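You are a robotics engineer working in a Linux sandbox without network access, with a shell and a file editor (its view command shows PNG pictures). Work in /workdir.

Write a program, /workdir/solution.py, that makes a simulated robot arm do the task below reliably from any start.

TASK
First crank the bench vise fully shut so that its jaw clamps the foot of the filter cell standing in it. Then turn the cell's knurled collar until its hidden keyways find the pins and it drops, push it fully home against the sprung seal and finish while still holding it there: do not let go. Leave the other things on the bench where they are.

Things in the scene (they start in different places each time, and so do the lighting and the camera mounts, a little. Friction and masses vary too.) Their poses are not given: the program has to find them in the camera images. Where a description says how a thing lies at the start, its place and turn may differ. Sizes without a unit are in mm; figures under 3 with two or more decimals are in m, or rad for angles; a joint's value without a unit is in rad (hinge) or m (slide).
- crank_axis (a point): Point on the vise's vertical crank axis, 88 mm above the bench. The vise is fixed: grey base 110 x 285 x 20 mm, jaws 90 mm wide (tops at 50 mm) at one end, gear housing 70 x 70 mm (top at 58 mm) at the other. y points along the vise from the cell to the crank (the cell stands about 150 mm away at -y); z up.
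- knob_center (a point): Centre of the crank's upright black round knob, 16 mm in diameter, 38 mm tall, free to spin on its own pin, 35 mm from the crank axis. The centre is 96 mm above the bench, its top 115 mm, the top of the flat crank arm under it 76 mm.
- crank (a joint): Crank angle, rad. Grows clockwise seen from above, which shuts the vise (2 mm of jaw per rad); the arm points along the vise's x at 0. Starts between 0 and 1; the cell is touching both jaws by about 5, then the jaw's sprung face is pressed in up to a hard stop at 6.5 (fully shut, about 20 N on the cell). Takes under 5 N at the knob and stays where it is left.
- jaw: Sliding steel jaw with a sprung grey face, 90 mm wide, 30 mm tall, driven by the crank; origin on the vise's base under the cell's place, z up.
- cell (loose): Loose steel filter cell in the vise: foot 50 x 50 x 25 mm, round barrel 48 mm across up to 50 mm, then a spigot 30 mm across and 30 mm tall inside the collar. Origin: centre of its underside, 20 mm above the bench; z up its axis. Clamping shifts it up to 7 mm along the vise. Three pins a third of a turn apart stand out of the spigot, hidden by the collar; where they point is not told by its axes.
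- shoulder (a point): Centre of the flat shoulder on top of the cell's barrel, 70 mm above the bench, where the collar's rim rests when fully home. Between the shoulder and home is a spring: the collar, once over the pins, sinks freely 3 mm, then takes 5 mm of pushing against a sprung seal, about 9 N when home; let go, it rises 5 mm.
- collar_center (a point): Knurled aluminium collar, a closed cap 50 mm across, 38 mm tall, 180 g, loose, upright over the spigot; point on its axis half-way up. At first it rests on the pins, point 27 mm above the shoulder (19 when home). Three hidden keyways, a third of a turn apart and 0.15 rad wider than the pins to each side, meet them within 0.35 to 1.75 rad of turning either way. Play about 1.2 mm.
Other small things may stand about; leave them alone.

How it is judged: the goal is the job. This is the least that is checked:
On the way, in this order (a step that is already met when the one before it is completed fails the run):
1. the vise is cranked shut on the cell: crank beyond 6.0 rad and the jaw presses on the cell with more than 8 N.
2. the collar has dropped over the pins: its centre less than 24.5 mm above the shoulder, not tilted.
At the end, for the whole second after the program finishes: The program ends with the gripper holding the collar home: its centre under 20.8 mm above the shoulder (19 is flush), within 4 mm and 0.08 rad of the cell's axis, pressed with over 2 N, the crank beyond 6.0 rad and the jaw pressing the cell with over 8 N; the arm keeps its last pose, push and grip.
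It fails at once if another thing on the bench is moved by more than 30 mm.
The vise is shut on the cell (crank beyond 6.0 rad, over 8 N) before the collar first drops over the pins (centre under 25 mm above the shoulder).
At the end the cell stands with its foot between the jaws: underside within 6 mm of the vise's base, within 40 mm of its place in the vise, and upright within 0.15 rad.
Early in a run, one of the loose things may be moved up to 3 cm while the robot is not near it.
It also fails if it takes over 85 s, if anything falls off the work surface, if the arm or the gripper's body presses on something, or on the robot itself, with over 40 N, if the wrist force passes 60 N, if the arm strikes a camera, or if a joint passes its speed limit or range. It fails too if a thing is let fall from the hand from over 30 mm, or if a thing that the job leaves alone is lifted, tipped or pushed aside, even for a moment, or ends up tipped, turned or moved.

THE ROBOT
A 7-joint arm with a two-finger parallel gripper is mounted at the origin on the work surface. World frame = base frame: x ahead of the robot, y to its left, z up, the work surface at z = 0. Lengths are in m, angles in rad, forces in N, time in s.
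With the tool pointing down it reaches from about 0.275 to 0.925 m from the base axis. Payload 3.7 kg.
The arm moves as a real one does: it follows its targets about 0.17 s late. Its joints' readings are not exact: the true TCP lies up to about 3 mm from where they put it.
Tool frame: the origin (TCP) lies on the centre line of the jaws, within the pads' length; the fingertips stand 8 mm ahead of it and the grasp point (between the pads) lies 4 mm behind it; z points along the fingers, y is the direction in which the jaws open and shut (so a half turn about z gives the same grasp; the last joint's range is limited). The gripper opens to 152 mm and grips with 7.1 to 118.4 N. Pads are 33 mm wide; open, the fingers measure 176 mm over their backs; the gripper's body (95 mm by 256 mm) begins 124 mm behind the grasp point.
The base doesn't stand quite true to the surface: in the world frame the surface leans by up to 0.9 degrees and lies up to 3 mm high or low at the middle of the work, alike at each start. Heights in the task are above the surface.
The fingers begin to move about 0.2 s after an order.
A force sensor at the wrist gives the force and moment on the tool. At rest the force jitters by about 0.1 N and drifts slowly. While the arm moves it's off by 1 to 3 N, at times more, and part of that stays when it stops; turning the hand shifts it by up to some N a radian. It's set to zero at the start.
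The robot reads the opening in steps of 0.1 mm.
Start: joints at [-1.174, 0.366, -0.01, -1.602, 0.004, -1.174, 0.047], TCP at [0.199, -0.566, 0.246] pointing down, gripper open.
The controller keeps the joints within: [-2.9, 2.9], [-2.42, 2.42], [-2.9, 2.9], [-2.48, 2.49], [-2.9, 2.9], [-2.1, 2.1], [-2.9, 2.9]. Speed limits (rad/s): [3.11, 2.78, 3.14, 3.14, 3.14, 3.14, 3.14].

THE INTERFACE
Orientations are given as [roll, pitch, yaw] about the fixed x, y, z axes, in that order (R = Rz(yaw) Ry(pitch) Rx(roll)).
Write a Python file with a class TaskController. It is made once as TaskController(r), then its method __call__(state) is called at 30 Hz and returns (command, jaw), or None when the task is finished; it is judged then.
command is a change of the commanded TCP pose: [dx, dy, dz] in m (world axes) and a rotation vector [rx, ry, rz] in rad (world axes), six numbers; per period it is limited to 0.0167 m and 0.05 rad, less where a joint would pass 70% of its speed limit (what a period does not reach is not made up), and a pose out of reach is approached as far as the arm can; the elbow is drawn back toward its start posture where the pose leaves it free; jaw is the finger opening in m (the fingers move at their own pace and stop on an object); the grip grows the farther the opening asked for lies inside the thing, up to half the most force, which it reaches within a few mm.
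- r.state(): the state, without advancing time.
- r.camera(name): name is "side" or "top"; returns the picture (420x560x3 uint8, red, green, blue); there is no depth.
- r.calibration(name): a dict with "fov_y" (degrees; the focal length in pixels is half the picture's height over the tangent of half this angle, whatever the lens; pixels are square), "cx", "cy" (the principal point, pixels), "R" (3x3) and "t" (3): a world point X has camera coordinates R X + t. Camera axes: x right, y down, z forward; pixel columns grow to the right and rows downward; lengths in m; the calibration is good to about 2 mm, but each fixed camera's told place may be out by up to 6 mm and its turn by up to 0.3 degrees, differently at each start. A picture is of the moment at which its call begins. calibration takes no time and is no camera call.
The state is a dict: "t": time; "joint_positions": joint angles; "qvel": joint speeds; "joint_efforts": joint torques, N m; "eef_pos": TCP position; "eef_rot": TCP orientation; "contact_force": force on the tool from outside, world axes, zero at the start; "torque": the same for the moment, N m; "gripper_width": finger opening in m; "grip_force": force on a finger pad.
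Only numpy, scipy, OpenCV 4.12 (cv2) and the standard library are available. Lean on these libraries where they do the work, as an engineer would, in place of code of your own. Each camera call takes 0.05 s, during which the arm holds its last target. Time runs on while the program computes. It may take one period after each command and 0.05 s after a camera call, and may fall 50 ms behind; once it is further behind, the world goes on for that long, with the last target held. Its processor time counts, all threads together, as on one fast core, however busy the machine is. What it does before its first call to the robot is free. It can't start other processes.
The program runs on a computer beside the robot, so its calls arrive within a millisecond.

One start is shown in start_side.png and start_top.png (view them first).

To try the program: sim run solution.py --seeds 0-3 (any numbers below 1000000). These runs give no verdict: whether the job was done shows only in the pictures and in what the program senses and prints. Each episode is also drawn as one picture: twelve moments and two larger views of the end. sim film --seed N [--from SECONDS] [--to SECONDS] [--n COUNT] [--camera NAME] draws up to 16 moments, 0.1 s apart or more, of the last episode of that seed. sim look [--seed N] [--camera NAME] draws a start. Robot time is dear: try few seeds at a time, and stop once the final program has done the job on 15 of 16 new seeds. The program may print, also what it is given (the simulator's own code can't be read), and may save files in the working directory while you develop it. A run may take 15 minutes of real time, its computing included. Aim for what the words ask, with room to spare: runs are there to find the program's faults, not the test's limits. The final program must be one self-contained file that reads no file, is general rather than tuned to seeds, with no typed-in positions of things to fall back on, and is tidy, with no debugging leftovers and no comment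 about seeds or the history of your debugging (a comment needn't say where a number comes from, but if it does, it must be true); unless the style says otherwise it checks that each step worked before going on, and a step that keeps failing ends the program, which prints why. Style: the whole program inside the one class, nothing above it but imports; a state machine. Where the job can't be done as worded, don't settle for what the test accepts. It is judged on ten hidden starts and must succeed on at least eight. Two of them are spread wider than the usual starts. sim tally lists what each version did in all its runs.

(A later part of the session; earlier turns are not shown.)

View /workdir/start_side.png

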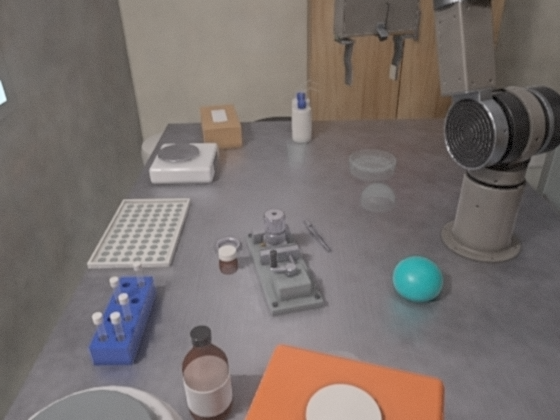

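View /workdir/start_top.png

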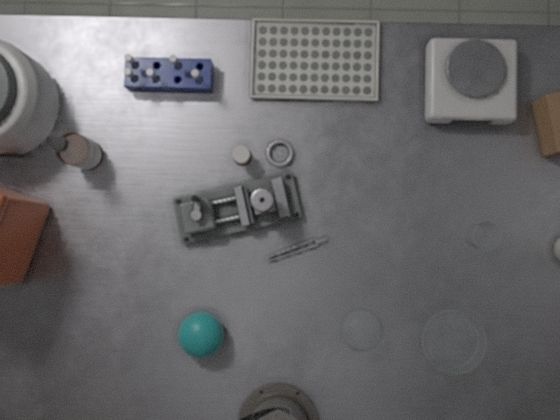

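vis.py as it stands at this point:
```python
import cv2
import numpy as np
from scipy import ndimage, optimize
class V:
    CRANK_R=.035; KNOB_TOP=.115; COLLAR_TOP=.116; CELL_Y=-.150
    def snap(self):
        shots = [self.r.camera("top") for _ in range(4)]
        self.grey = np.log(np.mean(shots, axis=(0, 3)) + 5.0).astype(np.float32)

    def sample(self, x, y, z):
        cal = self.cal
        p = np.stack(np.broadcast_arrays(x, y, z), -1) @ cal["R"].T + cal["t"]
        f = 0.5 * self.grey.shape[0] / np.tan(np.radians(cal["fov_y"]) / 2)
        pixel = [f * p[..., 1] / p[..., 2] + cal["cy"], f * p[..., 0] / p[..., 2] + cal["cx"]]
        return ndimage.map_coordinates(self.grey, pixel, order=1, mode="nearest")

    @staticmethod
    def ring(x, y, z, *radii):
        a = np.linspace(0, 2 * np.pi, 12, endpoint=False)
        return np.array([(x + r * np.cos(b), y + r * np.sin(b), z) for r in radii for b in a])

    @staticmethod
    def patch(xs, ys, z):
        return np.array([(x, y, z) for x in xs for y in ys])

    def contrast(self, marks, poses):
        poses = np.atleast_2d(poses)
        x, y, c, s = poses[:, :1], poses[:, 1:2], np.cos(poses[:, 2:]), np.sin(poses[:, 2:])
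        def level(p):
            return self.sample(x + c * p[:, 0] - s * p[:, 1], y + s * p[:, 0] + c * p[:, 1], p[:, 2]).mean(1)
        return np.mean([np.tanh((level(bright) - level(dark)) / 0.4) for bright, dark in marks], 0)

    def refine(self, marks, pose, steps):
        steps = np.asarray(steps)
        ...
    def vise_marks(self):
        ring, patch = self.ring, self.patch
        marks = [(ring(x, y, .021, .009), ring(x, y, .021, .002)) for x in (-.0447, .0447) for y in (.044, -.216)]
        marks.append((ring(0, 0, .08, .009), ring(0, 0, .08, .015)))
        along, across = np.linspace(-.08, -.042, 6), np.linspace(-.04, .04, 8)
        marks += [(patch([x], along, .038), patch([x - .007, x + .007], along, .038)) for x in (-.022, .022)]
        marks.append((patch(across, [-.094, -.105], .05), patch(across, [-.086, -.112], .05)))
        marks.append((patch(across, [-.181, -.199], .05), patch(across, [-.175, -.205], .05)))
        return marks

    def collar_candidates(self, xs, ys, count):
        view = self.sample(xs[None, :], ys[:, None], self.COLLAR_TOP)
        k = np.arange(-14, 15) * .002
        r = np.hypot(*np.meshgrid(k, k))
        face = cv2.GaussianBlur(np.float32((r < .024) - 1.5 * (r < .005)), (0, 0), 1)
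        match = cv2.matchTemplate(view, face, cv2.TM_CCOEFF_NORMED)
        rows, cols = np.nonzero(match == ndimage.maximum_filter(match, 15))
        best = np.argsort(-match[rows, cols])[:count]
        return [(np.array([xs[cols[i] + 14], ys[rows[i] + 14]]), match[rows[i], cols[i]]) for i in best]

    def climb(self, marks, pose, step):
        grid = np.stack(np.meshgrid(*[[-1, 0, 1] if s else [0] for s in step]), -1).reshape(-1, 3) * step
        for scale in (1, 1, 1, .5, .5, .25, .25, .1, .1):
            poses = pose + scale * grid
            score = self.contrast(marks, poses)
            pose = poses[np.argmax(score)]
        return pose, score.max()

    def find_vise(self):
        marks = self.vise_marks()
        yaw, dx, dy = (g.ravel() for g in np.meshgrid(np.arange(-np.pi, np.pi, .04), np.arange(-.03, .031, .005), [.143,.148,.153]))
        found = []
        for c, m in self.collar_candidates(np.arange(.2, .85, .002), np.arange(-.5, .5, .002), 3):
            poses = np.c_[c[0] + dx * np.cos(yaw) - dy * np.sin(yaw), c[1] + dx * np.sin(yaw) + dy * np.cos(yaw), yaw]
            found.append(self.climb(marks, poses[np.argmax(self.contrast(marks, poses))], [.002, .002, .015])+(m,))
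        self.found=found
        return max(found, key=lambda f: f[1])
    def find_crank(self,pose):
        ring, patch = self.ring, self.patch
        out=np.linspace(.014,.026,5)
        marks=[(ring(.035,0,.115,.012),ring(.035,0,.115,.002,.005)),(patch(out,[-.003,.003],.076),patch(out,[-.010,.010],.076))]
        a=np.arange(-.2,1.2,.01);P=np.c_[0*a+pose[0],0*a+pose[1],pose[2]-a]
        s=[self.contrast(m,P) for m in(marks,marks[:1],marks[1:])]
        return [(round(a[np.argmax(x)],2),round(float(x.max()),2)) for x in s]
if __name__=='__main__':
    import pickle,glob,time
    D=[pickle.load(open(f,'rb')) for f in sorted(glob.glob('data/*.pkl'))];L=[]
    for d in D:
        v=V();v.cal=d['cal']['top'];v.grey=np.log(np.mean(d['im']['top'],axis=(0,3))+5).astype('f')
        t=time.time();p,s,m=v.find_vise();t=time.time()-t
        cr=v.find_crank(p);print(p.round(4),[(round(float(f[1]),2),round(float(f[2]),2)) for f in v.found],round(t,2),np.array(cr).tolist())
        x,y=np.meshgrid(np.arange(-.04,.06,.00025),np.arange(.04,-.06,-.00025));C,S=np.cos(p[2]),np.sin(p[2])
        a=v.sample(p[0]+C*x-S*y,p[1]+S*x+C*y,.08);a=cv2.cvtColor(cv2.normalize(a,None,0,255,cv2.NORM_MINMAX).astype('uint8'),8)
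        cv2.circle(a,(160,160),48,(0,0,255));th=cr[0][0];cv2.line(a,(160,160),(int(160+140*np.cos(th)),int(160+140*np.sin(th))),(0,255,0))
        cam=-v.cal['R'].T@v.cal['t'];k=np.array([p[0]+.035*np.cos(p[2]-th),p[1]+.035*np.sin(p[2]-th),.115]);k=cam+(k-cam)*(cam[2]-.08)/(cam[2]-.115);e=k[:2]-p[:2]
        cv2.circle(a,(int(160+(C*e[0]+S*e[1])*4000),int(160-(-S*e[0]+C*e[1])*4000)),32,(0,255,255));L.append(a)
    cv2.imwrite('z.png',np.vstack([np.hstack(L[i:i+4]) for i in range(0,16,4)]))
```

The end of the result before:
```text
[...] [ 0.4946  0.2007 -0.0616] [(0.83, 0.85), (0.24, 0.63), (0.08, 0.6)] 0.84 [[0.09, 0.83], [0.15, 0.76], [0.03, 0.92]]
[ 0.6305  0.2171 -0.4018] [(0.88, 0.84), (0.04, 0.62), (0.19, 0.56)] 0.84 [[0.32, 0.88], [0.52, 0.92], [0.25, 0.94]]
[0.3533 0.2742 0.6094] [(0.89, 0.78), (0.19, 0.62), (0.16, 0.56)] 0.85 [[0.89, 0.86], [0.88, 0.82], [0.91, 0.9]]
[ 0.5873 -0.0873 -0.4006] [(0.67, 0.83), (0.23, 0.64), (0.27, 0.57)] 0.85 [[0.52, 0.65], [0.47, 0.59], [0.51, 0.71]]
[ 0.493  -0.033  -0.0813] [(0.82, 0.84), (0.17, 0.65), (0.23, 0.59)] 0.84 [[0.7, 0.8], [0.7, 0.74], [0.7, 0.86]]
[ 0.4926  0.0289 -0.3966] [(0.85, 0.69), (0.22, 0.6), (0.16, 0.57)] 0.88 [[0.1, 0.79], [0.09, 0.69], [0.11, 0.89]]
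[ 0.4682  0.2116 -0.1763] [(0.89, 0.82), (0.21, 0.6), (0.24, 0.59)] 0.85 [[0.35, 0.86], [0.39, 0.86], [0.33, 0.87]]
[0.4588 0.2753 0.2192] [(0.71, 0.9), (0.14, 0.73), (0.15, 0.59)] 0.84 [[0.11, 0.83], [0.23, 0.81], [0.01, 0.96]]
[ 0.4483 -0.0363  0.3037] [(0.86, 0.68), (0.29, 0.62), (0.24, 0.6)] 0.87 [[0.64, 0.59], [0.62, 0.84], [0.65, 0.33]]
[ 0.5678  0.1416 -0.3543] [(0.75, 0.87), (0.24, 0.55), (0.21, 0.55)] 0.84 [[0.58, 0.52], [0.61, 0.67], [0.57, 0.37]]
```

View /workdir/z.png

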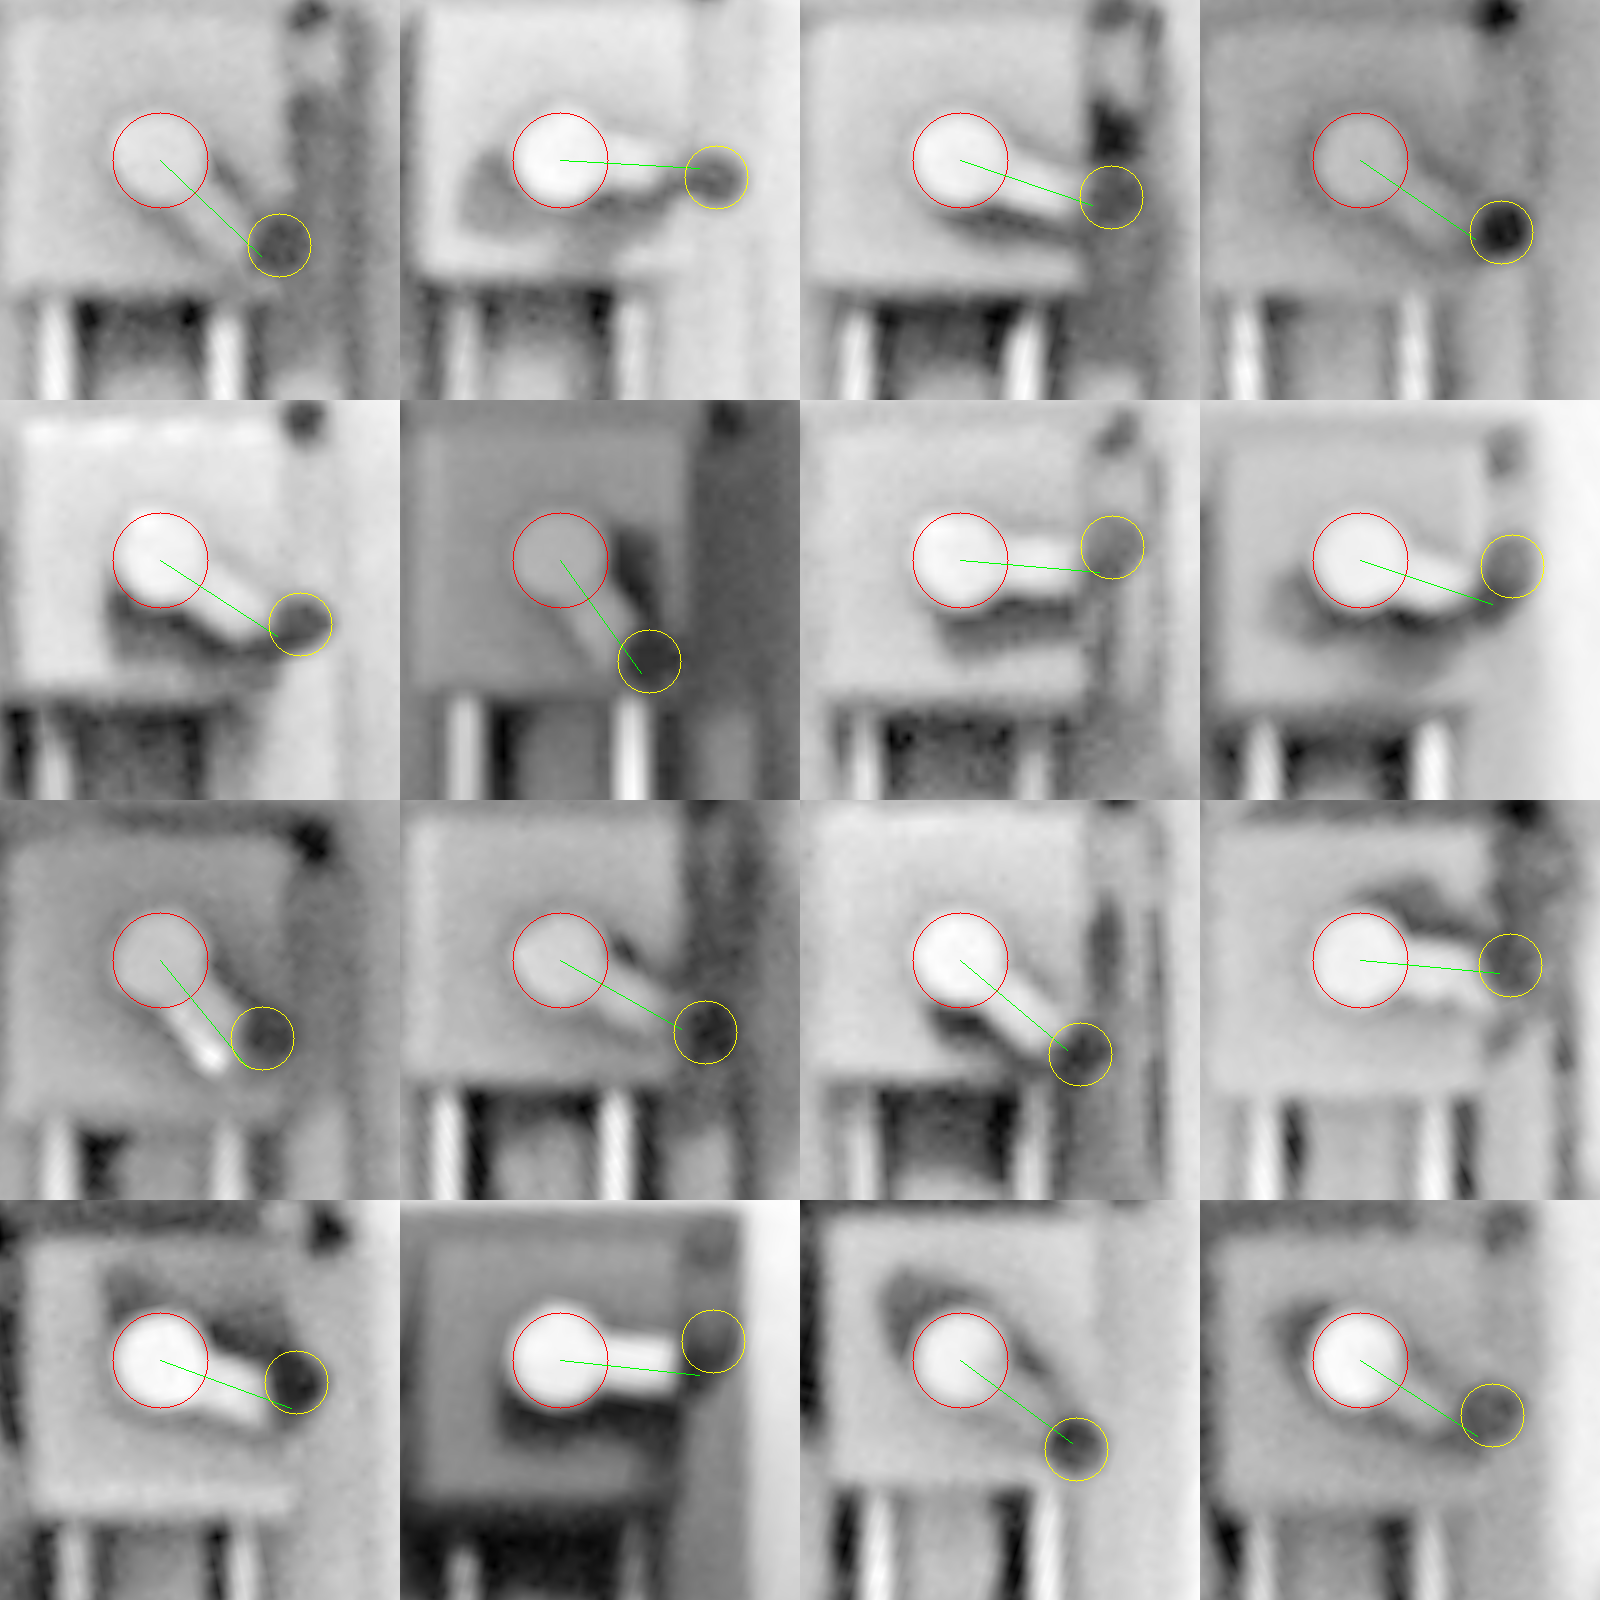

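```bash
cd /workdir; mkdir -p logs; python3 - <<'E'
s=open('vis.py').read().split("if __name__")[0]
s+='''
from scipy.spatial.transform import Rotation as Rot
import pickle
class TaskController(V):
    def __init__(s,r):
        s.r=r;s.cal=r.calibration('top');s.g=s.main();s.log=[];s.tag=''
    def __call__(s,st):
        s.st=st
        if not s.log:
            s.p=st['eef_pos'].copy();s.R=Rot.from_euler('xyz',st['eef_rot']);s.yaw=st['eef_rot'][2];s.jaw=.152;s.sent=s.p.copy()
        try: next(s.g)
        except StopIteration:
            pickle.dump(s.log,open('/workdir/logs/exp.pkl','wb'));return None
        R=Rot.from_euler('xyz',[np.pi,0,s.yaw]);c=np.r_[s.p-s.sent,(R*s.R.inv()).as_rotvec()];s.R=R;s.sent=s.p.copy()
        s.log.append(dict(st,p=s.p.copy(),yaw=s.yaw,jaw=s.jaw,tag=s.tag))
        return c,s.jaw
    def wait(s,T):
        for _ in range(int(T*30)): yield
    def move(s,p,yaw,T):
        p0,y0=s.p.copy(),s.yaw;n=int(T*30)
        for i in range(1,n+1):
            u=i/n;u=u*u*(3-2*u);s.p=p0+u*(np.array(p)-p0);s.yaw=y0+u*(yaw-y0);yield
    def main(s):
        s.snap();pose,_,_=s.find_vise();th=s.find_crank(pose)[0][0];a=pose[2]-th
        rad=np.array([np.cos(a),np.sin(a),0]);k=np.r_[pose[:2],0]+.035*rad;yaw=a+np.pi/2
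        print(pose,th,k,s.r.state()['t'])
        s.jaw=.06
        yield from s.move(k+[0,0,.246],yaw,3.5)
        yield from s.move(k+[0,0,.103],yaw,1.5)
        yield from s.wait(1)
        s.tag='close';f0=s.st['contact_force'].copy()
        while s.jaw>.012 :
            f=(s.st['contact_force']-f0)
            if abs(f@rad)>2:break
            s.jaw-=.0004;yield
        yield from s.wait(1)
        s.tag='back';sg=np.sign(f@rad)
        yield from s.move(s.p+sg*rad*.003,yaw,2)
        yield from s.wait(.5)
        s.tag='adm'
        for i in range(200):
            f=(s.st['contact_force']-f0)@rad
            s.p=s.p+rad*np.clip(f*.0005,-.005,.005)/30
            if abs(f)<2: s.jaw=max(s.jaw-.0003,.014)
            yield
        tan=np.array([rad[1],-rad[0],0])
        for n,d in(('rad',rad),('z',np.array([0,0,1.])),('tan',tan)):
            s.tag=n
            for x in(.001,-.001):
                yield from s.move(s.p+x*d,yaw,.1);yield from s.wait(1)
        s.tag='open';s.jaw=.06;yield from s.wait(1)
        s.tag='turn';yield from s.move(s.p+[0,0,.05],yaw,1);yield from s.wait(.7)
        yield from s.move(s.p,yaw-2,3);yield from s.wait(.7)
        yield from s.move(s.p,yaw,3);yield from s.wait(.7)
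'''
open('exp.py','w').write(s)
E
sim run exp.py --seeds 0-0; python3 -c "import matplotlib;print(matplotlib.__version__)"
```

```text
seed 0: ran (38.22 s, 0.22 s of it while the program computed)
  peaks (forces smoothed over 0.04 s; joint_speed as a share of its limit): {'wrist_N': 19.05, 'joint_speed': 0.29}
  printed:
    [ 0.56897469  0.03521676 -0.39134265] 0.76 [0.58322885 0.00325085 0.        ] 0.4167
seed 0 drawn, picture: /workdir/pics/film_17_0.png
1 run
Traceback (most recent call last):
  File "<string>", line 1, in <module>
    import matplotlib;print(matplotlib.__version__)
    ^^^^^^^^^^^^^^^^^
ModuleNotFoundError: No module named 'matplotlib'
```

```bash
cd /workdir; python3 - <<'E'
import pickle,numpy as np
np.set_printoptions(precision=2,suppress=True,linewidth=200)
L=pickle.load(open('logs/exp.pkl','rb'))
a=-0.391-.76;B=np.array([[np.cos(a),np.sin(a),0],[np.sin(a),-np.cos(a),0],[0,0,1]]);k=np.array([0.58322885,0.00325085,0.103])
for i,l in enumerate(L):
    n={'':10,'close':4,'back':6,'adm':6,'turn':10,'open':5}.get(l['tag'],4)
    if i%n==0:print(f"{l['t']:.2f} {l['tag']:5}",B@(l['p']-k)*1e3,B@(l['eef_pos']-k)*1e3,'F',B@l['contact_force'],'T',B@l['torque']*10,f"{l['jaw']*1e3:.1f} {l['gripper_width']*1e3:.1f} {l['grip_force']:.1f} {l['yaw']:.3f} {l['eef_rot'][2]:.3f}")
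E
```

View /workdir/pics/film_17_0.png

```text
0.00       [362.7  582.18 142.77] [362.79 582.33 142.77] F [0. 0. 0.] T [ 0.    0.02 -0.03] 60.0 152.4 0.0 -1.231 -1.232
0.75       [351.68 564.5  142.77] [362.91 580.93 145.23] F [1.02 1.36 0.45] T [-1.08  1.14 -0.04] 60.0 131.6 0.0 -1.181 -1.226
1.08       [325.06 521.77 142.79] [343.03 549.59 144.03] F [-0.77  0.79  0.03] T [-0.63  0.11 -0.03] 60.0 62.9 0.0 -1.060 -1.140
1.42       [286.6  460.03 142.82] [311.04 497.79 143.82] F [-0.77  1.84 -1.  ] T [-0.78 -0.14  0.02] 60.0 60.0 0.0 -0.885 -0.993
1.75       [240.05 385.31 142.85] [269.09 430.31 143.9 ] F [-1.61  2.15 -0.64] T [-1.02 -0.33  0.05] 60.0 60.0 0.0 -0.673 -0.802
2.08       [189.17 303.64 142.88] [220.54 352.54 144.07] F [-1.03  3.44 -0.29] T [-1.25 -0.43  0.15] 60.0 60.0 0.0 -0.442 -0.581
2.42       [137.73 221.07 142.91] [169.06 270.28 144.18] F [-0.98  3.95 -0.01] T [-1.43 -0.38  0.29] 60.0 60.0 0.0 -0.207 -0.347
2.75       [ 89.48 143.63 142.94] [115.68 192.56 144.76] F [-1.69  5.14 -1.15] T [-2.58 -1.18  0.38] 60.0 60.0 0.0 0.012 -0.116
3.08       [ 48.2   77.36 142.97] [ 70.79 118.16 145.49] F [-0.68  5.07  0.31] T [-2.03 -0.27  0.54] 60.0 60.0 0.0 0.200 0.093
3.42       [ 17.63  28.3  142.99] [ 33.24  58.11 145.81] F [0.25 7.63 0.35] T [-2.39 -0.28  0.59] 60.0 60.0 0.0 0.339 0.264
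3.75       [  1.54   2.47 143.  ] [  8.61  15.09 143.55] F [ 1.06  6.83 -0.68] T [-2.11  0.3   0.56] 60.0 60.0 0.0 0.412 0.378
4.08       [ -0.     0.   136.05] [  0.79   0.58 143.33] F [1.35 6.85 0.19] T [-2.02  0.31  0.63] 60.0 60.0 0.0 0.419 0.420
4.42       [ -0.     0.   101.62] [  3.26  -2.88 128.04] F [0.9  7.28 0.49] T [-2.32  0.36  0.58] 60.0 60.0 0.0 0.419 0.420
4.75       [-0.    0.   54.95] [ 0.91 -0.34 83.84] F [1.99 7.73 0.18] T [-2.53  0.51  0.62] 60.0 60.0 0.0 0.419 0.420
5.08       [-0.    0.   14.87] [ 0.47  0.07 37.82] F [ 1.37  7.26 -0.94] T [-2.36  0.33  0.6 ] 60.0 60.0 0.0 0.419 0.419
5.42       [-0.  0. -0.] [0.35 0.32 6.34] F [ 1.2   7.38 -1.08] T [-2.52  0.49  0.67] 60.0 60.0 0.0 0.419 0.420
5.75       [-0.  0. -0.] [0.08 1.18 0.57] F [ 1.68  7.07 -0.01] T [-2.39  0.47  0.56] 60.0 60.0 0.0 0.419 0.420
6.08       [-0.  0. -0.] [-0.96  3.83 -1.14] F [ 0.76  7.83 -1.04] T [-3.17  0.03  0.6 ] 60.0 60.0 0.0 0.419 0.420
6.42 close [-0.  0. -0.] [0.32 0.48 0.42] F [ 1.33  7.15 -0.25] T [-2.47  0.42  0.65] 59.6 60.0 0.0 0.419 0.419
6.55 close [-0.  0. -0.] [0.44 0.11 0.55] F [ 1.44  7.26 -0.09] T [-2.46  0.43  0.58] 58.0 60.0 0.0 0.419 0.419
6.68 close [-0.  0. -0.] [ 0.55 -0.09  0.65] F [ 1.36  7.   -0.08] T [-2.48  0.39  0.58] 56.4 59.5 0.0 0.419 0.419
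6.82 close [-0.  0. -0.] [ 0.59 -0.21  0.67] F [ 1.19  7.14 -0.17] T [-2.5   0.33  0.61] 54.8 58.0 0.0 0.419 0.419
6.95 close [-0.  0. -0.] [ 0.61 -0.32  0.69] F [ 1.08  7.23 -0.04] T [-2.49  0.33  0.61] 53.2 56.3 0.0 0.419 0.419
7.08 close [-0.  0. -0.] [ 0.64 -0.42  0.71] F [ 1.17  7.16 -0.18] T [-2.58  0.33  0.57] 51.6 54.8 0.0 0.419 0.419
7.22 close [-0.  0. -0.] [ 0.67 -0.48  0.71] F [ 1.03  7.23 -0.16] T [-2.51  0.29  0.58] 50.0 53.2 0.0 0.419 0.419
7.35 close [-0.  0. -0.] [ 0.67 -0.56  0.72] F [ 1.12  7.07 -0.11] T [-2.48  0.32  0.6 ] 48.4 51.6 0.0 0.419 0.420
7.48 close [-0.  0. -0.] [ 0.74 -0.58  0.7 ] F [ 1.25  7.07 -0.28] T [-2.45  0.41  0.63] 46.8 50.1 0.0 0.419 0.419
7.62 close [-0.  0. -0.] [ 0.76 -0.64  0.71] F [ 1.19  7.04 -0.14] T [-2.46  0.29  0.6 ] 45.2 48.4 0.0 0.419 0.419
7.75 close [-0.  0. -0.] [ 0.63 -0.27  0.71] F [ 1.12  7.12 -0.24] T [-2.43  0.32  0.65] 43.6 46.8 0.0 0.419 0.419
7.88 close [-0.  0. -0.] [0.54 0.   0.7 ] F [ 1.34  6.93 -0.11] T [-2.36  0.34  0.57] 42.0 45.1 0.0 0.419 0.419
8.02 close [-0.  0. -0.] [0.5  0.02 0.71] F [ 1.33  6.9  -0.12] T [-2.4   0.39  0.58] 40.4 43.7 0.0 0.419 0.419
8.15 close [-0.  0. -0.] [0.52 0.07 0.75] F [ 1.18  6.81 -0.14] T [-2.39  0.3   0.61] 38.8 42.0 0.0 0.419 0.419
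8.28 close [-0.  0. -0.] [0.47 0.1  0.7 ] F [ 1.28  6.89 -0.26] T [-2.44  0.42  0.66] 37.2 40.4 0.0 0.419 0.419
8.42 close [-0.  0. -0.] [0.49 0.1  0.73] F [ 1.26  6.84 -0.11] T [-2.33  0.4   0.59] 35.6 38.7 0.0 0.419 0.419
8.55 close [-0.  0. -0.] [0.48 0.11 0.72] F [ 1.24  6.93 -0.14] T [-2.35  0.34  0.58] 34.0 37.2 0.0 0.419 0.419
8.68 close [-0.  0. -0.] [0.49 0.13 0.71] F [ 1.27  6.91 -0.22] T [-2.4   0.36  0.56] 32.4 35.6 0.0 0.419 0.419
8.82 close [-0.  0. -0.] [0.49 0.1  0.71] F [ 1.22  6.94 -0.27] T [-2.31  0.42  0.63] 30.8 34.0 0.0 0.419 0.419
8.95 close [-0.  0. -0.] [0.49 0.12 0.7 ] F [ 1.22  6.93 -0.13] T [-2.41  0.3   0.61] 29.2 32.3 0.0 0.419 0.419
9.08 close [-0.  0. -0.] [0.49 0.12 0.72] F [ 1.25  6.97 -0.14] T [-2.38  0.35  0.61] 27.6 30.8 0.0 0.419 0.419
9.22 close [-0.  0. -0.] [0.47 0.14 0.68] F [ 1.36  6.95 -0.07] T [-2.48  0.33  0.63] 26.0 29.2 0.0 0.419 0.419
9.35 close [-0.  0. -0.] [0.48 0.13 0.69] F [ 1.35  6.87 -0.17] T [-2.42  0.33  0.62] 24.4 27.6 0.0 0.419 0.419
9.48 close [-0.  0. -0.] [0.47 0.12 0.7 ] F [ 1.32  6.87 -0.15] T [-2.38  0.36  0.59] 22.8 25.9 0.0 0.419 0.419
9.62 close [-0.  0. -0.] [0.5  0.11 0.7 ] F [ 1.32  6.91 -0.13] T [-2.4   0.41  0.61] 21.2 24.4 0.0 0.419 0.419
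9.75 close [-0.  0. -0.] [0.48 0.12 0.73] F [ 1.36  7.03 -0.1 ] T [-2.32  0.38  0.61] 19.6 22.8 0.0 0.419 0.419
9.88 close [-0.  0. -0.] [0.46 0.1  0.72] F [ 1.38  6.95 -0.12] T [-2.43  0.33  0.67] 18.0 21.2 0.0 0.419 0.419
10.02 close [-0.  0. -0.] [0.21 0.19 0.65] F [-0.26  7.37  0.11] T [-2.61 -3.52  0.57] 16.4 19.7 0.7 0.419 0.419
10.15 close [-0.  0. -0.] [-0.42  0.12  0.61] F [-2.67  6.88  0.98] T [ -2.6  -10.05   0.33] 16.4 18.0 1.8 0.419 0.420
10.28 close [-0.  0. -0.] [-0.92  0.13  0.53] F [-4.38  7.09  1.7 ] T [ -2.72 -15.91   0.27] 16.4 16.7 2.9 0.419 0.420
10.42 close [-0.  0. -0.] [-1.04  0.08  0.54] F [-4.4   7.15  1.82] T [ -2.63 -15.97   0.25] 16.4 16.5 3.0 0.419 0.420
10.55 close [-0.  0. -0.] [-1.03  0.08  0.54] F [-4.44  7.02  1.74] T [ -2.6  -16.02   0.17] 16.4 16.5 3.0 0.419 0.420
10.68 close [-0.  0. -0.] [-1.05  0.09  0.54] F [-4.43  7.01  1.74] T [ -2.58 -15.94   0.2 ] 16.4 16.5 3.0 0.419 0.420
10.82 close [-0.  0. -0.] [-1.06  0.08  0.55] F [-4.43  7.09  1.65] T [ -2.52 -15.97   0.2 ] 16.4 16.5 3.0 0.419 0.420
10.95 close [-0.  0. -0.] [-1.04  0.1   0.54] F [-4.41  7.07  1.65] T [ -2.68 -16.03   0.29] 16.4 16.5 3.0 0.419 0.420
11.22 back  [-0.08 -0.   -0.  ] [-1.04  0.08  0.54] F [-4.49  7.14  1.58] T [ -2.62 -16.     0.18] 16.4 16.5 2.9 0.419 0.420
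11.42 back  [-0.31 -0.   -0.  ] [-1.07  0.07  0.56] F [-4.02  7.16  1.51] T [ -2.46 -15.19   0.27] 16.4 16.5 2.8 0.419 0.420
11.62 back  [-0.65 -0.   -0.  ] [-1.12  0.13  0.59] F [-3.58  7.1   1.26] T [ -2.37 -13.4    0.27] 16.4 16.4 2.5 0.419 0.420
11.82 back  [-1.06 -0.   -0.  ] [-1.11  0.3   0.58] F [-3.4   6.97  0.8 ] T [ -2.36 -13.29   0.31] 16.4 16.4 2.5 0.419 0.420
12.02 back  [-1.5 -0.  -0. ] [-1.15  0.47  0.63] F [-3.2   6.88 -0.12] T [ -2.21 -12.83   0.25] 16.4 16.4 2.4 0.419 0.420
12.22 back  [-1.94 -0.   -0.  ] [-1.23  0.56  0.66] F [-2.71  6.94 -1.1 ] T [ -2.19 -10.99   0.35] 16.4 16.4 2.1 0.419 0.420
12.42 back  [-2.35 -0.   -0.  ] [-1.32  0.64  0.74] F [-1.59  7.11 -2.19] T [-2.27 -7.45  0.41] 16.4 16.4 1.4 0.419 0.419
12.62 back  [-2.69 -0.   -0.  ] [-1.4   0.67  0.83] F [ 0.14  6.87 -1.21] T [-2.25 -3.07  0.52] 16.4 16.4 0.6 0.419 0.419
12.82 back  [-2.92 -0.   -0.  ] [-1.63  0.66  0.89] F [ 1.42  6.87 -0.22] T [-2.27  0.47  0.54] 16.4 16.4 0.0 0.419 0.419
13.02 back  [-3. -0. -0.] [-2.01  0.56  0.89] F [2.77 6.82 0.11] T [-2.34  3.56  0.63] 16.4 16.4 0.6 0.419 0.419
13.22 back  [-3. -0. -0.] [-2.05  0.01  0.93] F [3.15 7.11 0.13] T [-2.4   4.76  0.7 ] 16.4 16.4 0.8 0.419 0.419
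13.42 back  [-3. -0. -0.] [-2.12 -0.01  0.95] F [3.74 7.24 0.05] T [-2.49  6.49  0.72] 16.4 16.4 1.1 0.419 0.419
13.62 adm   [-2.86 -0.   -0.  ] [-2.17  0.04  0.97] F [ 4.3   7.24 -0.11] T [-2.52  7.96  0.77] 16.4 16.4 1.4 0.419 0.419
13.82 adm   [-2.55 -0.   -0.  ] [-2.19  0.11  0.98] F [ 4.47  7.17 -0.27] T [-2.55  8.17  0.76] 16.4 16.4 1.4 0.419 0.419
14.02 adm   [-2.26 -0.   -0.  ] [-2.07  0.37  0.53] F [3.75 7.33 2.26] T [-2.56  7.31  0.67] 16.4 16.4 1.3 0.419 0.419
14.22 adm   [-2.1 -0.  -0. ] [-2.01  0.65  0.05] F [2.54 7.22 1.25] T [-2.52  3.77  0.6 ] 14.9 16.4 0.6 0.419 0.420
14.42 adm   [-1.92 -0.   -0.  ] [-1.9   0.12  0.34] F [ 2.65  7.55 -2.71] T [-3.53  3.86  0.75] 14.0 15.6 14.3 0.419 0.419
14.62 adm   [-1.84 -0.   -0.  ] [-1.85  0.18  0.34] F [ 1.78  6.89 -3.4 ] T [-1.28  0.94  0.69] 14.0 15.2 49.0 0.419 0.419
14.82 adm   [-1.89 -0.   -0.  ] [-1.79  0.1   0.42] F [-0.46  8.56 -7.05] T [-5.74 -5.09  0.47] 14.0 15.2 49.3 0.419 0.419
15.02 adm   [-1.95 -0.   -0.  ] [-1.87  0.09  0.49] F [ 1.21  8.46 -8.55] T [-5.24 -0.38  0.65] 14.0 15.2 49.3 0.419 0.419
15.22 adm   [-1.98 -0.   -0.  ] [-1.89  0.09  0.53] F [ 0.88  8.03 -9.02] T [-4.11 -1.54  0.62] 14.0 15.2 49.3 0.419 0.420
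15.42 adm   [-2.08 -0.   -0.  ] [-1.85  0.01  0.58] F [ -0.83   9.33 -11.71] T [-7.64 -6.52  0.4 ] 14.0 15.2 49.2 0.419 0.420
15.62 adm   [-2.31 -0.   -0.  ] [-1.86 -0.02  0.62] F [ -1.     9.13 -13.59] T [-6.94 -6.85  0.49] 14.0 15.2 49.3 0.419 0.420
15.82 adm   [-2.54 -0.   -0.  ] [-1.87  0.    0.65] F [ -0.94   8.76 -14.42] T [-5.87 -6.52  0.48] 14.0 15.2 49.3 0.419 0.420
16.02 adm   [-2.75 -0.   -0.  ] [-1.92  0.    0.68] F [ -0.64   8.52 -15.21] T [-5.16 -5.28  0.51] 14.0 15.2 49.3 0.419 0.420
16.22 adm   [-2.91 -0.   -0.  ] [-1.97 -0.04  0.7 ] F [ -0.04   8.41 -15.71] T [-4.85 -3.61  0.5 ] 14.0 15.2 49.3 0.419 0.420
16.42 adm   [-3.01 -0.   -0.  ] [-1.98 -0.02  0.74] F [  0.69   8.46 -16.1 ] T [-4.67 -1.76  0.54] 14.0 15.2 49.3 0.419 0.420
16.62 adm   [-2.94 -0.   -0.  ] [-2.04  0.03  0.72] F [  2.21   7.96 -15.66] T [-3.82  2.83  0.68] 14.0 15.2 49.3 0.419 0.419
16.82 adm   [-2.86 -0.   -0.  ] [-2.04  0.01  0.73] F [  2.18   7.9  -15.77] T [-3.86  2.84  0.67] 14.0 15.2 49.3 0.419 0.419
17.02 adm   [-2.78 -0.   -0.  ] [-2.01  0.03  0.73] F [  2.17   7.9  -15.74] T [-3.8   2.81  0.66] 14.0 15.2 49.3 0.419 0.419
17.22 adm   [-2.69 -0.   -0.  ] [-2.02  0.01  0.74] F [  2.21   7.95 -15.74] T [-3.9   2.8   0.72] 14.0 15.2 49.3 0.419 0.419
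17.42 adm   [-2.5 -0.  -0. ] [-2.02  0.05  0.6 ] F [  3.68   7.58 -11.54] T [-2.35  6.41  0.81] 14.0 15.2 49.4 0.419 0.419
17.62 adm   [-2.3 -0.  -0. ] [-2.01 -0.01  0.58] F [  3.36   8.64 -10.9 ] T [-5.01  5.    0.79] 14.0 15.2 49.4 0.419 0.419
17.82 adm   [-2.03 -0.   -0.  ] [-2.07 -0.04  0.59] F [ 5.75  9.36 -9.72] T [-7.04 12.36  0.96] 14.0 15.2 49.5 0.419 0.420
18.02 adm   [-1.61 -0.   -0.  ] [-2.09 -0.04  0.58] F [ 5.48  9.3  -9.75] T [-6.9  11.75  0.9 ] 14.0 15.2 49.4 0.419 0.421
18.22 adm   [-1.19 -0.   -0.  ] [-2.1  -0.06  0.6 ] F [ 5.52  9.2  -9.65] T [-6.89 11.5   0.81] 14.0 15.2 49.4 0.419 0.421
18.42 adm   [-0.78 -0.   -0.  ] [-2.07 -0.04  0.59] F [ 5.48  9.21 -9.69] T [-6.91 11.23  0.89] 14.0 15.2 49.4 0.419 0.422
18.62 adm   [-0.35 -0.   -0.  ] [-2.17 -0.56  0.76] F [  6.16   9.83 -15.22] T [-8.63 14.23  0.96] 14.0 15.2 49.5 0.419 0.422
18.82 adm   [ 0.12  0.   -0.  ] [-2.19 -0.68  0.8 ] F [  5.89   9.9  -17.01] T [-8.73 14.07  0.84] 14.0 15.2 49.5 0.419 0.423
19.02 adm   [ 0.5  0.  -0. ] [-2.06 -0.75  0.82] F [  2.81   9.   -19.14] T [-6.01  4.11  0.72] 14.0 15.2 49.3 0.419 0.422
19.22 adm   [ 0.12  0.   -0.  ] [-1.62 -0.61  0.51] F [ -5.6    6.76 -12.66] T [ -0.77 -19.06   0.24] 14.0 15.2 49.2 0.419 0.420
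19.42 adm   [-0.57 -0.   -0.  ] [-1.6  -0.63  0.54] F [ -5.51   6.84 -12.5 ] T [ -0.89 -19.01   0.21] 14.0 15.2 49.3 0.419 0.420
19.62 adm   [-1.26 -0.   -0.  ] [-1.61 -0.62  0.52] F [ -5.56   6.77 -12.52] T [ -0.92 -19.03   0.21] 14.0 15.2 49.3 0.419 0.420
19.82 adm   [-1.95 -0.   -0.  ] [-1.59 -0.63  0.52] F [ -5.55   6.84 -12.49] T [ -0.91 -19.     0.25] 14.0 15.2 49.3 0.419 0.420
20.02 adm   [-2.64 -0.   -0.  ] [-1.6  -0.61  0.52] F [ -5.59   6.77 -12.59] T [ -0.86 -18.95   0.2 ] 14.0 15.2 49.3 0.419 0.420
20.28 rad   [-2.22 -0.   -0.  ] [-1.59 -0.61  0.51] F [ -5.37   6.93 -12.6 ] T [ -0.9  -18.62   0.21] 14.0 15.2 49.3 0.419 0.419
20.42 rad   [-2.22 -0.   -0.  ] [-1.61 -0.62  0.49] F [ -5.4    6.83 -12.58] T [ -0.91 -18.62   0.2 ] 14.0 15.2 49.3 0.419 0.419
20.55 rad   [-2.22 -0.   -0.  ] [-1.62 -0.61  0.48] F [ -5.4    6.83 -12.67] T [ -0.88 -18.59   0.14] 14.0 15.2 49.3 0.419 0.419
20.68 rad   [-2.22 -0.   -0.  ] [-1.61 -0.63  0.52] F [ -5.33   6.77 -12.55] T [ -0.9  -18.62   0.14] 14.0 15.2 49.3 0.419 0.419
20.82 rad   [-2.22 -0.   -0.  ] [-1.61 -0.63  0.52] F [ -5.39   6.72 -12.61] T [ -0.9  -18.57   0.14] 14.0 15.2 49.3 0.419 0.419
20.95 rad   [-2.22 -0.   -0.  ] [-1.61 -0.6   0.51] F [ -5.46   6.71 -12.57] T [ -0.88 -18.62   0.23] 14.0 15.2 49.3 0.419 0.419
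21.08 rad   [-2.22 -0.   -0.  ] [-1.59 -0.61  0.51] F [ -5.37   6.8  -12.69] T [ -0.91 -18.54   0.24] 14.0 15.2 49.3 0.419 0.419
21.22 rad   [-2.22 -0.   -0.  ] [-1.63 -0.63  0.49] F [ -5.34   6.69 -12.56] T [ -0.91 -18.66   0.19] 14.0 15.2 49.3 0.419 0.419
21.35 rad   [-2.96 -0.   -0.  ] [-1.62 -0.64  0.52] F [ -5.38   6.79 -12.67] T [ -0.88 -18.58   0.16] 14.0 15.2 49.3 0.419 0.419
21.48 rad   [-3.22 -0.   -0.  ] [-1.6  -0.63  0.54] F [ -5.44   6.73 -12.6 ] T [ -0.9  -18.61   0.22] 14.0 15.2 49.3 0.419 0.419
21.62 rad   [-3.22 -0.   -0.  ] [-1.59 -0.62  0.52] F [ -5.47   6.73 -12.67] T [ -0.89 -18.6    0.21] 14.0 15.2 49.3 0.419 0.419
21.75 rad   [-3.22 -0.   -0.  ] [-1.62 -0.64  0.52] F [ -5.59   6.7  -12.69] T [ -0.9  -18.67   0.13] 14.0 15.2 49.3 0.419 0.419
21.88 rad   [-3.22 -0.   -0.  ] [-1.59 -0.61  0.51] F [ -5.45   6.76 -12.51] T [ -0.89 -18.64   0.18] 14.0 15.2 49.3 0.419 0.419
22.02 rad   [-3.22 -0.   -0.  ] [-1.59 -0.61  0.51] F [ -5.42   6.7  -12.62] T [ -0.86 -18.6    0.16] 14.0 15.2 49.3 0.419 0.419
22.15 rad   [-3.22 -0.   -0.  ] [-1.61 -0.6   0.49] F [ -5.55   6.8  -12.65] T [ -0.82 -18.57   0.24] 14.0 15.2 49.3 0.419 0.419
22.28 rad   [-3.22 -0.   -0.  ] [-1.63 -0.61  0.5 ] F [ -5.43   6.69 -12.65] T [ -0.91 -18.65   0.17] 14.0 15.2 49.3 0.419 0.419
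22.42 z     [-3.22 -0.    0.26] [-1.6  -0.61  0.52] F [ -5.45   6.74 -12.59] T [ -0.8  -18.61   0.2 ] 14.0 15.2 49.3 0.419 0.419
22.55 z     [-3.22 -0.    1.  ] [-1.6  -0.63  0.51] F [ -5.45   6.76 -12.73] T [ -0.85 -18.56   0.15] 14.0 15.2 49.3 0.419 0.419
22.68 z     [-3.22 -0.    1.  ] [-1.61 -0.62  0.5 ] F [ -5.45   6.65 -12.63] T [ -0.88 -18.61   0.2 ] 14.0 15.2 49.3 0.419 0.419
22.82 z     [-3.22 -0.    1.  ] [-1.61 -0.63  0.52] F [ -5.54   6.61 -12.73] T [ -0.85 -18.63   0.24] 14.0 15.2 49.3 0.419 0.419
22.95 z     [-3.22 -0.    1.  ] [-1.61 -0.63  0.5 ] F [ -5.49   6.7  -12.59] T [ -0.92 -18.63   0.18] 14.0 15.2 49.3 0.419 0.419
23.08 z     [-3.22 -0.    1.  ] [-1.6  -0.63  0.52] F [ -5.5    6.73 -12.64] T [ -0.85 -18.65   0.21] 14.0 15.2 49.3 0.419 0.419
23.22 z     [-3.22 -0.    1.  ] [-1.6  -0.62  0.51] F [ -5.55   6.72 -12.62] T [ -0.85 -18.63   0.21] 14.0 15.2 49.3 0.419 0.419
23.35 z     [-3.22 -0.    1.  ] [-1.64 -0.64  0.5 ] F [ -5.5    6.68 -12.61] T [ -0.88 -18.62   0.19] 14.0 15.2 49.3 0.419 0.419
23.48 z     [-3.22 -0.    1.  ] [-1.58 -0.64  0.51] F [ -5.46   6.67 -12.63] T [ -0.87 -18.65   0.21] 14.0 15.2 49.3 0.419 0.419
23.62 z     [-3.22 -0.   -0.  ] [-1.61 -0.63  0.51] F [ -5.52   6.77 -12.64] T [ -0.89 -18.62   0.23] 14.0 15.2 49.3 0.419 0.419
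23.75 z     [-3.22 -0.   -0.  ] [-1.6  -0.62  0.5 ] F [ -5.57   6.83 -12.6 ] T [ -0.94 -18.6    0.2 ] 14.0 15.2 49.3 0.419 0.419
23.88 z     [-3.22 -0.   -0.  ] [-1.6  -0.64  0.51] F [ -5.51   6.72 -12.65] T [ -0.87 -18.52   0.2 ] 14.0 15.2 49.3 0.419 0.419
24.02 z     [-3.22 -0.   -0.  ] [-1.63 -0.64  0.51] F [ -5.54   6.78 -12.69] T [ -0.9  -18.61   0.21] 14.0 15.2 49.3 0.419 0.419
24.15 z     [-3.22 -0.   -0.  ] [-1.6  -0.62  0.51] F [ -5.43   6.71 -12.5 ] T [ -0.92 -18.72   0.19] 14.0 15.2 49.3 0.419 0.419
24.28 z     [-3.22 -0.   -0.  ] [-1.6  -0.6   0.51] F [ -5.5    6.66 -12.6 ] T [ -0.87 -18.57   0.21] 14.0 15.2 49.3 0.419 0.419
24.42 z     [-3.22 -0.   -0.  ] [-1.61 -0.64  0.51] F [ -5.47   6.74 -12.57] T [ -0.92 -18.7    0.22] 14.0 15.2 49.3 0.419 0.419
24.55 z     [-3.22 -0.   -0.  ] [-1.63 -0.62  0.5 ] F [ -5.36   6.66 -12.69] T [ -0.85 -18.62   0.2 ] 14.0 15.2 49.3 0.419 0.419
24.68 tan   [-3.22  1.   -0.  ] [-1.62 -0.63  0.49] F [ -5.48   6.71 -12.58] T [ -0.89 -18.57   0.12] 14.0 15.2 49.3 0.419 0.419
24.82 tan   [-3.22  1.   -0.  ] [-1.59 -0.61  0.51] F [ -5.48   6.83 -12.61] T [ -0.86 -18.59   0.2 ] 14.0 15.2 49.3 0.419 0.419
24.95 tan   [-3.22  1.   -0.  ] [-1.61 -0.62  0.51] F [ -5.38   6.73 -12.65] T [ -0.9  -18.68   0.22] 14.0 15.2 49.3 0.419 0.419
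25.08 tan   [-3.22  1.   -0.  ] [-1.6  -0.63  0.52] F [ -5.55   6.8  -12.65] T [ -0.93 -18.6    0.21] 14.0 15.2 49.3 0.419 0.419
25.22 tan   [-3.22  1.   -0.  ] [-1.57 -0.61  0.51] F [ -5.43   6.78 -12.53] T [ -0.88 -18.67   0.15] 14.0 15.2 49.3 0.419 0.419
25.35 tan   [-3.22  1.   -0.  ] [-1.63 -0.61  0.49] F [ -5.47   6.86 -12.6 ] T [ -0.86 -18.57   0.24] 14.0 15.2 49.3 0.419 0.419
25.48 tan   [-3.22  1.   -0.  ] [-1.59 -0.62  0.51] F [ -5.52   6.79 -12.58] T [ -0.82 -18.69   0.18] 14.0 15.2 49.3 0.419 0.419
25.62 tan   [-3.22  1.   -0.  ] [-1.61 -0.64  0.52] F [ -5.4    6.73 -12.69] T [ -0.9  -18.62   0.23] 14.0 15.2 49.3 0.419 0.419
25.75 tan   [-3.22  0.26 -0.  ] [-1.6  -0.62  0.49] F [ -5.41   6.81 -12.57] T [ -0.92 -18.57   0.2 ] 14.0 15.2 49.3 0.419 0.419
25.88 tan   [-3.22 -0.   -0.  ] [-1.58 -0.61  0.53] F [ -5.48   6.75 -12.6 ] T [ -0.91 -18.63   0.27] 14.0 15.2 49.3 0.419 0.419
26.02 tan   [-3.22 -0.   -0.  ] [-1.6  -0.62  0.51] F [ -5.46   6.77 -12.6 ] T [ -0.89 -18.57   0.18] 14.0 15.2 49.3 0.419 0.419
26.15 tan   [-3.22 -0.   -0.  ] [-1.61 -0.65  0.51] F [ -5.42   6.84 -12.57] T [ -0.87 -18.63   0.16] 14.0 15.2 49.3 0.419 0.419
26.28 tan   [-3.22 -0.   -0.  ] [-1.61 -0.63  0.5 ] F [ -5.5    6.79 -12.58] T [ -0.88 -18.6    0.19] 14.0 15.2 49.3 0.419 0.419
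26.42 tan   [-3.22 -0.   -0.  ] [-1.6  -0.63  0.5 ] F [ -5.41   6.77 -12.61] T [ -0.88 -18.63   0.23] 14.0 15.2 49.3 0.419 0.419
26.55 tan   [-3.22 -0.   -0.  ] [-1.56 -0.61  0.52] F [ -5.35   6.84 -12.69] T [ -0.91 -18.59   0.24] 14.0 15.2 49.3 0.419 0.419
26.68 tan   [-3.22 -0.   -0.  ] [-1.63 -0.61  0.5 ] F [ -5.49   6.84 -12.6 ] T [ -0.95 -18.62   0.19] 14.0 15.2 49.3 0.419 0.419
26.92 open  [-3.22 -0.   -0.  ] [-1.61 -0.61  0.51] F [ -5.41   6.83 -12.61] T [ -0.95 -18.61   0.26] 60.0 15.2 49.3 0.419 0.419
27.08 open  [-3.22 -0.   -0.  ] [-1.09 -0.46  0.63] F [-0.2   8.84 -1.86] T [-4.6  -1.72  0.7 ] 60.0 22.8 0.0 0.419 0.418
27.25 open  [-3.22 -0.   -0.  ] [-0.19 -0.1   0.8 ] F [ 1.46  6.93 -0.1 ] T [-2.36  0.57  0.57] 60.0 55.3 0.0 0.419 0.415
27.42 open  [-3.22 -0.   -0.  ] [-0.44 -0.18  0.78] F [1.28 6.88 0.05] T [-2.29  0.46  0.55] 60.0 59.9 0.0 0.419 0.414
27.58 open  [-3.22 -0.   -0.  ] [-1.86 -0.83  0.8 ] F [1.1  7.05 0.08] T [-2.42  0.31  0.67] 60.0 60.0 0.0 0.419 0.417
27.75 open  [-3.22 -0.   -0.  ] [-2.69 -1.19  0.79] F [ 1.25  7.32 -0.08] T [-2.41  0.31  0.58] 60.0 60.0 0.0 0.419 0.418
28.08 turn  [-3.22 -0.   10.8 ] [-3.22 -0.58  0.64] F [ 1.58  6.96 -0.41] T [-2.33  0.48  0.63] 60.0 60.0 0.0 0.419 0.418
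28.42 turn  [-3.22 -0.   34.76] [-3.71  2.49 19.36] F [1.26 7.78 0.35] T [-2.29  0.5   0.69] 60.0 60.0 0.0 0.419 0.419
28.75 turn  [-3.22 -0.   49.84] [-2.67  0.31 43.41] F [1.23 7.56 0.6 ] T [-2.42  0.33  0.65] 60.0 60.0 0.0 0.419 0.419
29.08 turn  [-3.22 -0.   50.  ] [-2.56  0.39 50.39] F [1.48 7.28 0.01] T [-2.51  0.44  0.58] 60.0 60.0 0.0 0.419 0.419
29.42 turn  [-3.22 -0.   50.  ] [-2.51  0.43 50.54] F [1.63 7.23 0.01] T [-2.51  0.47  0.65] 60.0 60.0 0.0 0.419 0.419
29.75 turn  [-3.22 -0.   50.  ] [-2.48  0.45 50.53] F [ 1.2   6.97 -0.05] T [-2.47  0.38  0.7 ] 60.0 60.0 0.0 0.375 0.412
30.08 turn  [-3.22 -0.   50.  ] [-0.47 -0.56 53.16] F [ 1.48  6.29 -0.  ] T [-1.83  0.55  0.6 ] 60.0 60.0 0.0 0.211 0.322
30.42 turn  [-3.22 -0.   50.  ] [-0.55 -1.37 57.55] F [0.77 6.05 0.26] T [-2.37 -0.05  0.5 ] 60.0 60.0 0.0 -0.041 0.121
30.75 turn  [-3.22 -0.   50.  ] [-0.71 -1.29 57.42] F [-1.36  5.78 -0.04] T [-2.05 -0.49  0.45] 60.0 60.0 0.0 -0.349 -0.156
31.08 turn  [-3.22 -0.   50.  ] [-0.84 -1.25 57.32] F [-1.06  3.56  0.24] T [-1.46 -0.65  0.25] 60.0 60.0 0.0 -0.680 -0.475
31.42 turn  [-3.22 -0.   50.  ] [-0.92 -1.18 57.23] F [-0.75  2.32 -0.23] T [-0.89 -0.59  0.11] 60.0 60.0 0.0 -1.002 -0.805
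31.75 turn  [-3.22 -0.   50.  ] [-0.96 -1.1  57.16] F [-1.06  0.52  0.26] T [-0.45 -0.42  0.03] 60.0 60.0 0.0 -1.280 -1.112
32.08 turn  [-3.22 -0.   50.  ] [-0.89 -1.01 57.09] F [ 0.09 -0.59  0.12] T [-0.02 -0.13  0.02] 60.0 60.0 0.0 -1.483 -1.363
32.42 turn  [-3.22 -0.   50.  ] [-0.83 -0.96 57.11] F [ 0.6  -1.2   0.05] T [ 0.27 -0.07  0.01] 60.0 60.0 0.0 -1.578 -1.526
32.75 turn  [-3.22 -0.   50.  ] [-4.88 -3.92 54.96] F [ 0.55 -1.55  0.65] T [ 0.45 -0.1   0.03] 60.0 60.0 0.0 -1.581 -1.576
33.08 turn  [-3.22 -0.   50.  ] [-3.13  0.42 48.63] F [ 0.86 -1.46  0.34] T [ 0.54  0.38 -0.01] 60.0 60.0 0.0 -1.581 -1.581
33.42 turn  [-3.22 -0.   50.  ] [-2.66  0.51 49.45] F [ 1.04 -1.31  0.33] T [0.51 0.28 0.01] 60.0 60.0 0.0 -1.546 -1.577
33.75 turn  [-3.22 -0.   50.  ] [-2.75  0.17 50.65] F [ 0.77 -1.16 -0.52] T [ 0.26  0.08 -0.02] 60.0 60.0 0.0 -1.393 -1.494
34.08 turn  [-3.22 -0.   50.  ] [-2.66  0.22 50.69] F [ 0.06 -0.35  0.44] T [ 0.06 -0.15  0.  ] 60.0 60.0 0.0 -1.149 -1.302
34.42 turn  [-3.22 -0.   50.  ] [-2.65  0.2  50.76] F [-0.45  1.4   0.3 ] T [-0.35 -0.26  0.07] 60.0 60.0 0.0 -0.844 -1.032
34.75 turn  [-3.22 -0.   50.  ] [-2.64  0.19 50.77] F [-0.92  2.22  0.49] T [-0.82 -0.38  0.13] 60.0 60.0 0.0 -0.514 -0.715
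35.08 turn  [-3.22 -0.   50.  ] [-2.65  0.18 50.8 ] F [ 0.01  3.72 -0.21] T [-1.43 -0.3   0.2 ] 60.0 60.0 0.0 -0.190 -0.385
35.42 turn  [-3.22 -0.   50.  ] [-2.66  0.15 50.82] F [-0.    5.95 -0.24] T [-2.   -0.12  0.43] 60.0 60.0 0.0 0.094 -0.074
35.75 turn  [-3.22 -0.   50.  ] [-2.73  0.11 50.82] F [ 0.38  6.47 -0.25] T [-2.29  0.16  0.49] 60.0 60.0 0.0 0.306 0.184
36.08 turn  [-3.22 -0.   50.  ] [-2.85  0.   50.82] F [0.86 6.92 0.35] T [-2.39  0.35  0.55] 60.0 60.0 0.0 0.413 0.357
36.42 turn  [-3.22 -0.   50.  ] [-0.63  1.58 50.99] F [ 1.17  7.6  -0.31] T [-2.7   0.63  0.64] 60.0 60.0 0.0 0.419 0.417
36.75 turn  [-3.22 -0.   50.  ] [-2.41  2.5  51.9 ] F [ 1.18  7.55 -0.41] T [-2.57  0.3   0.62] 60.0 60.0 0.0 0.419 0.420
```

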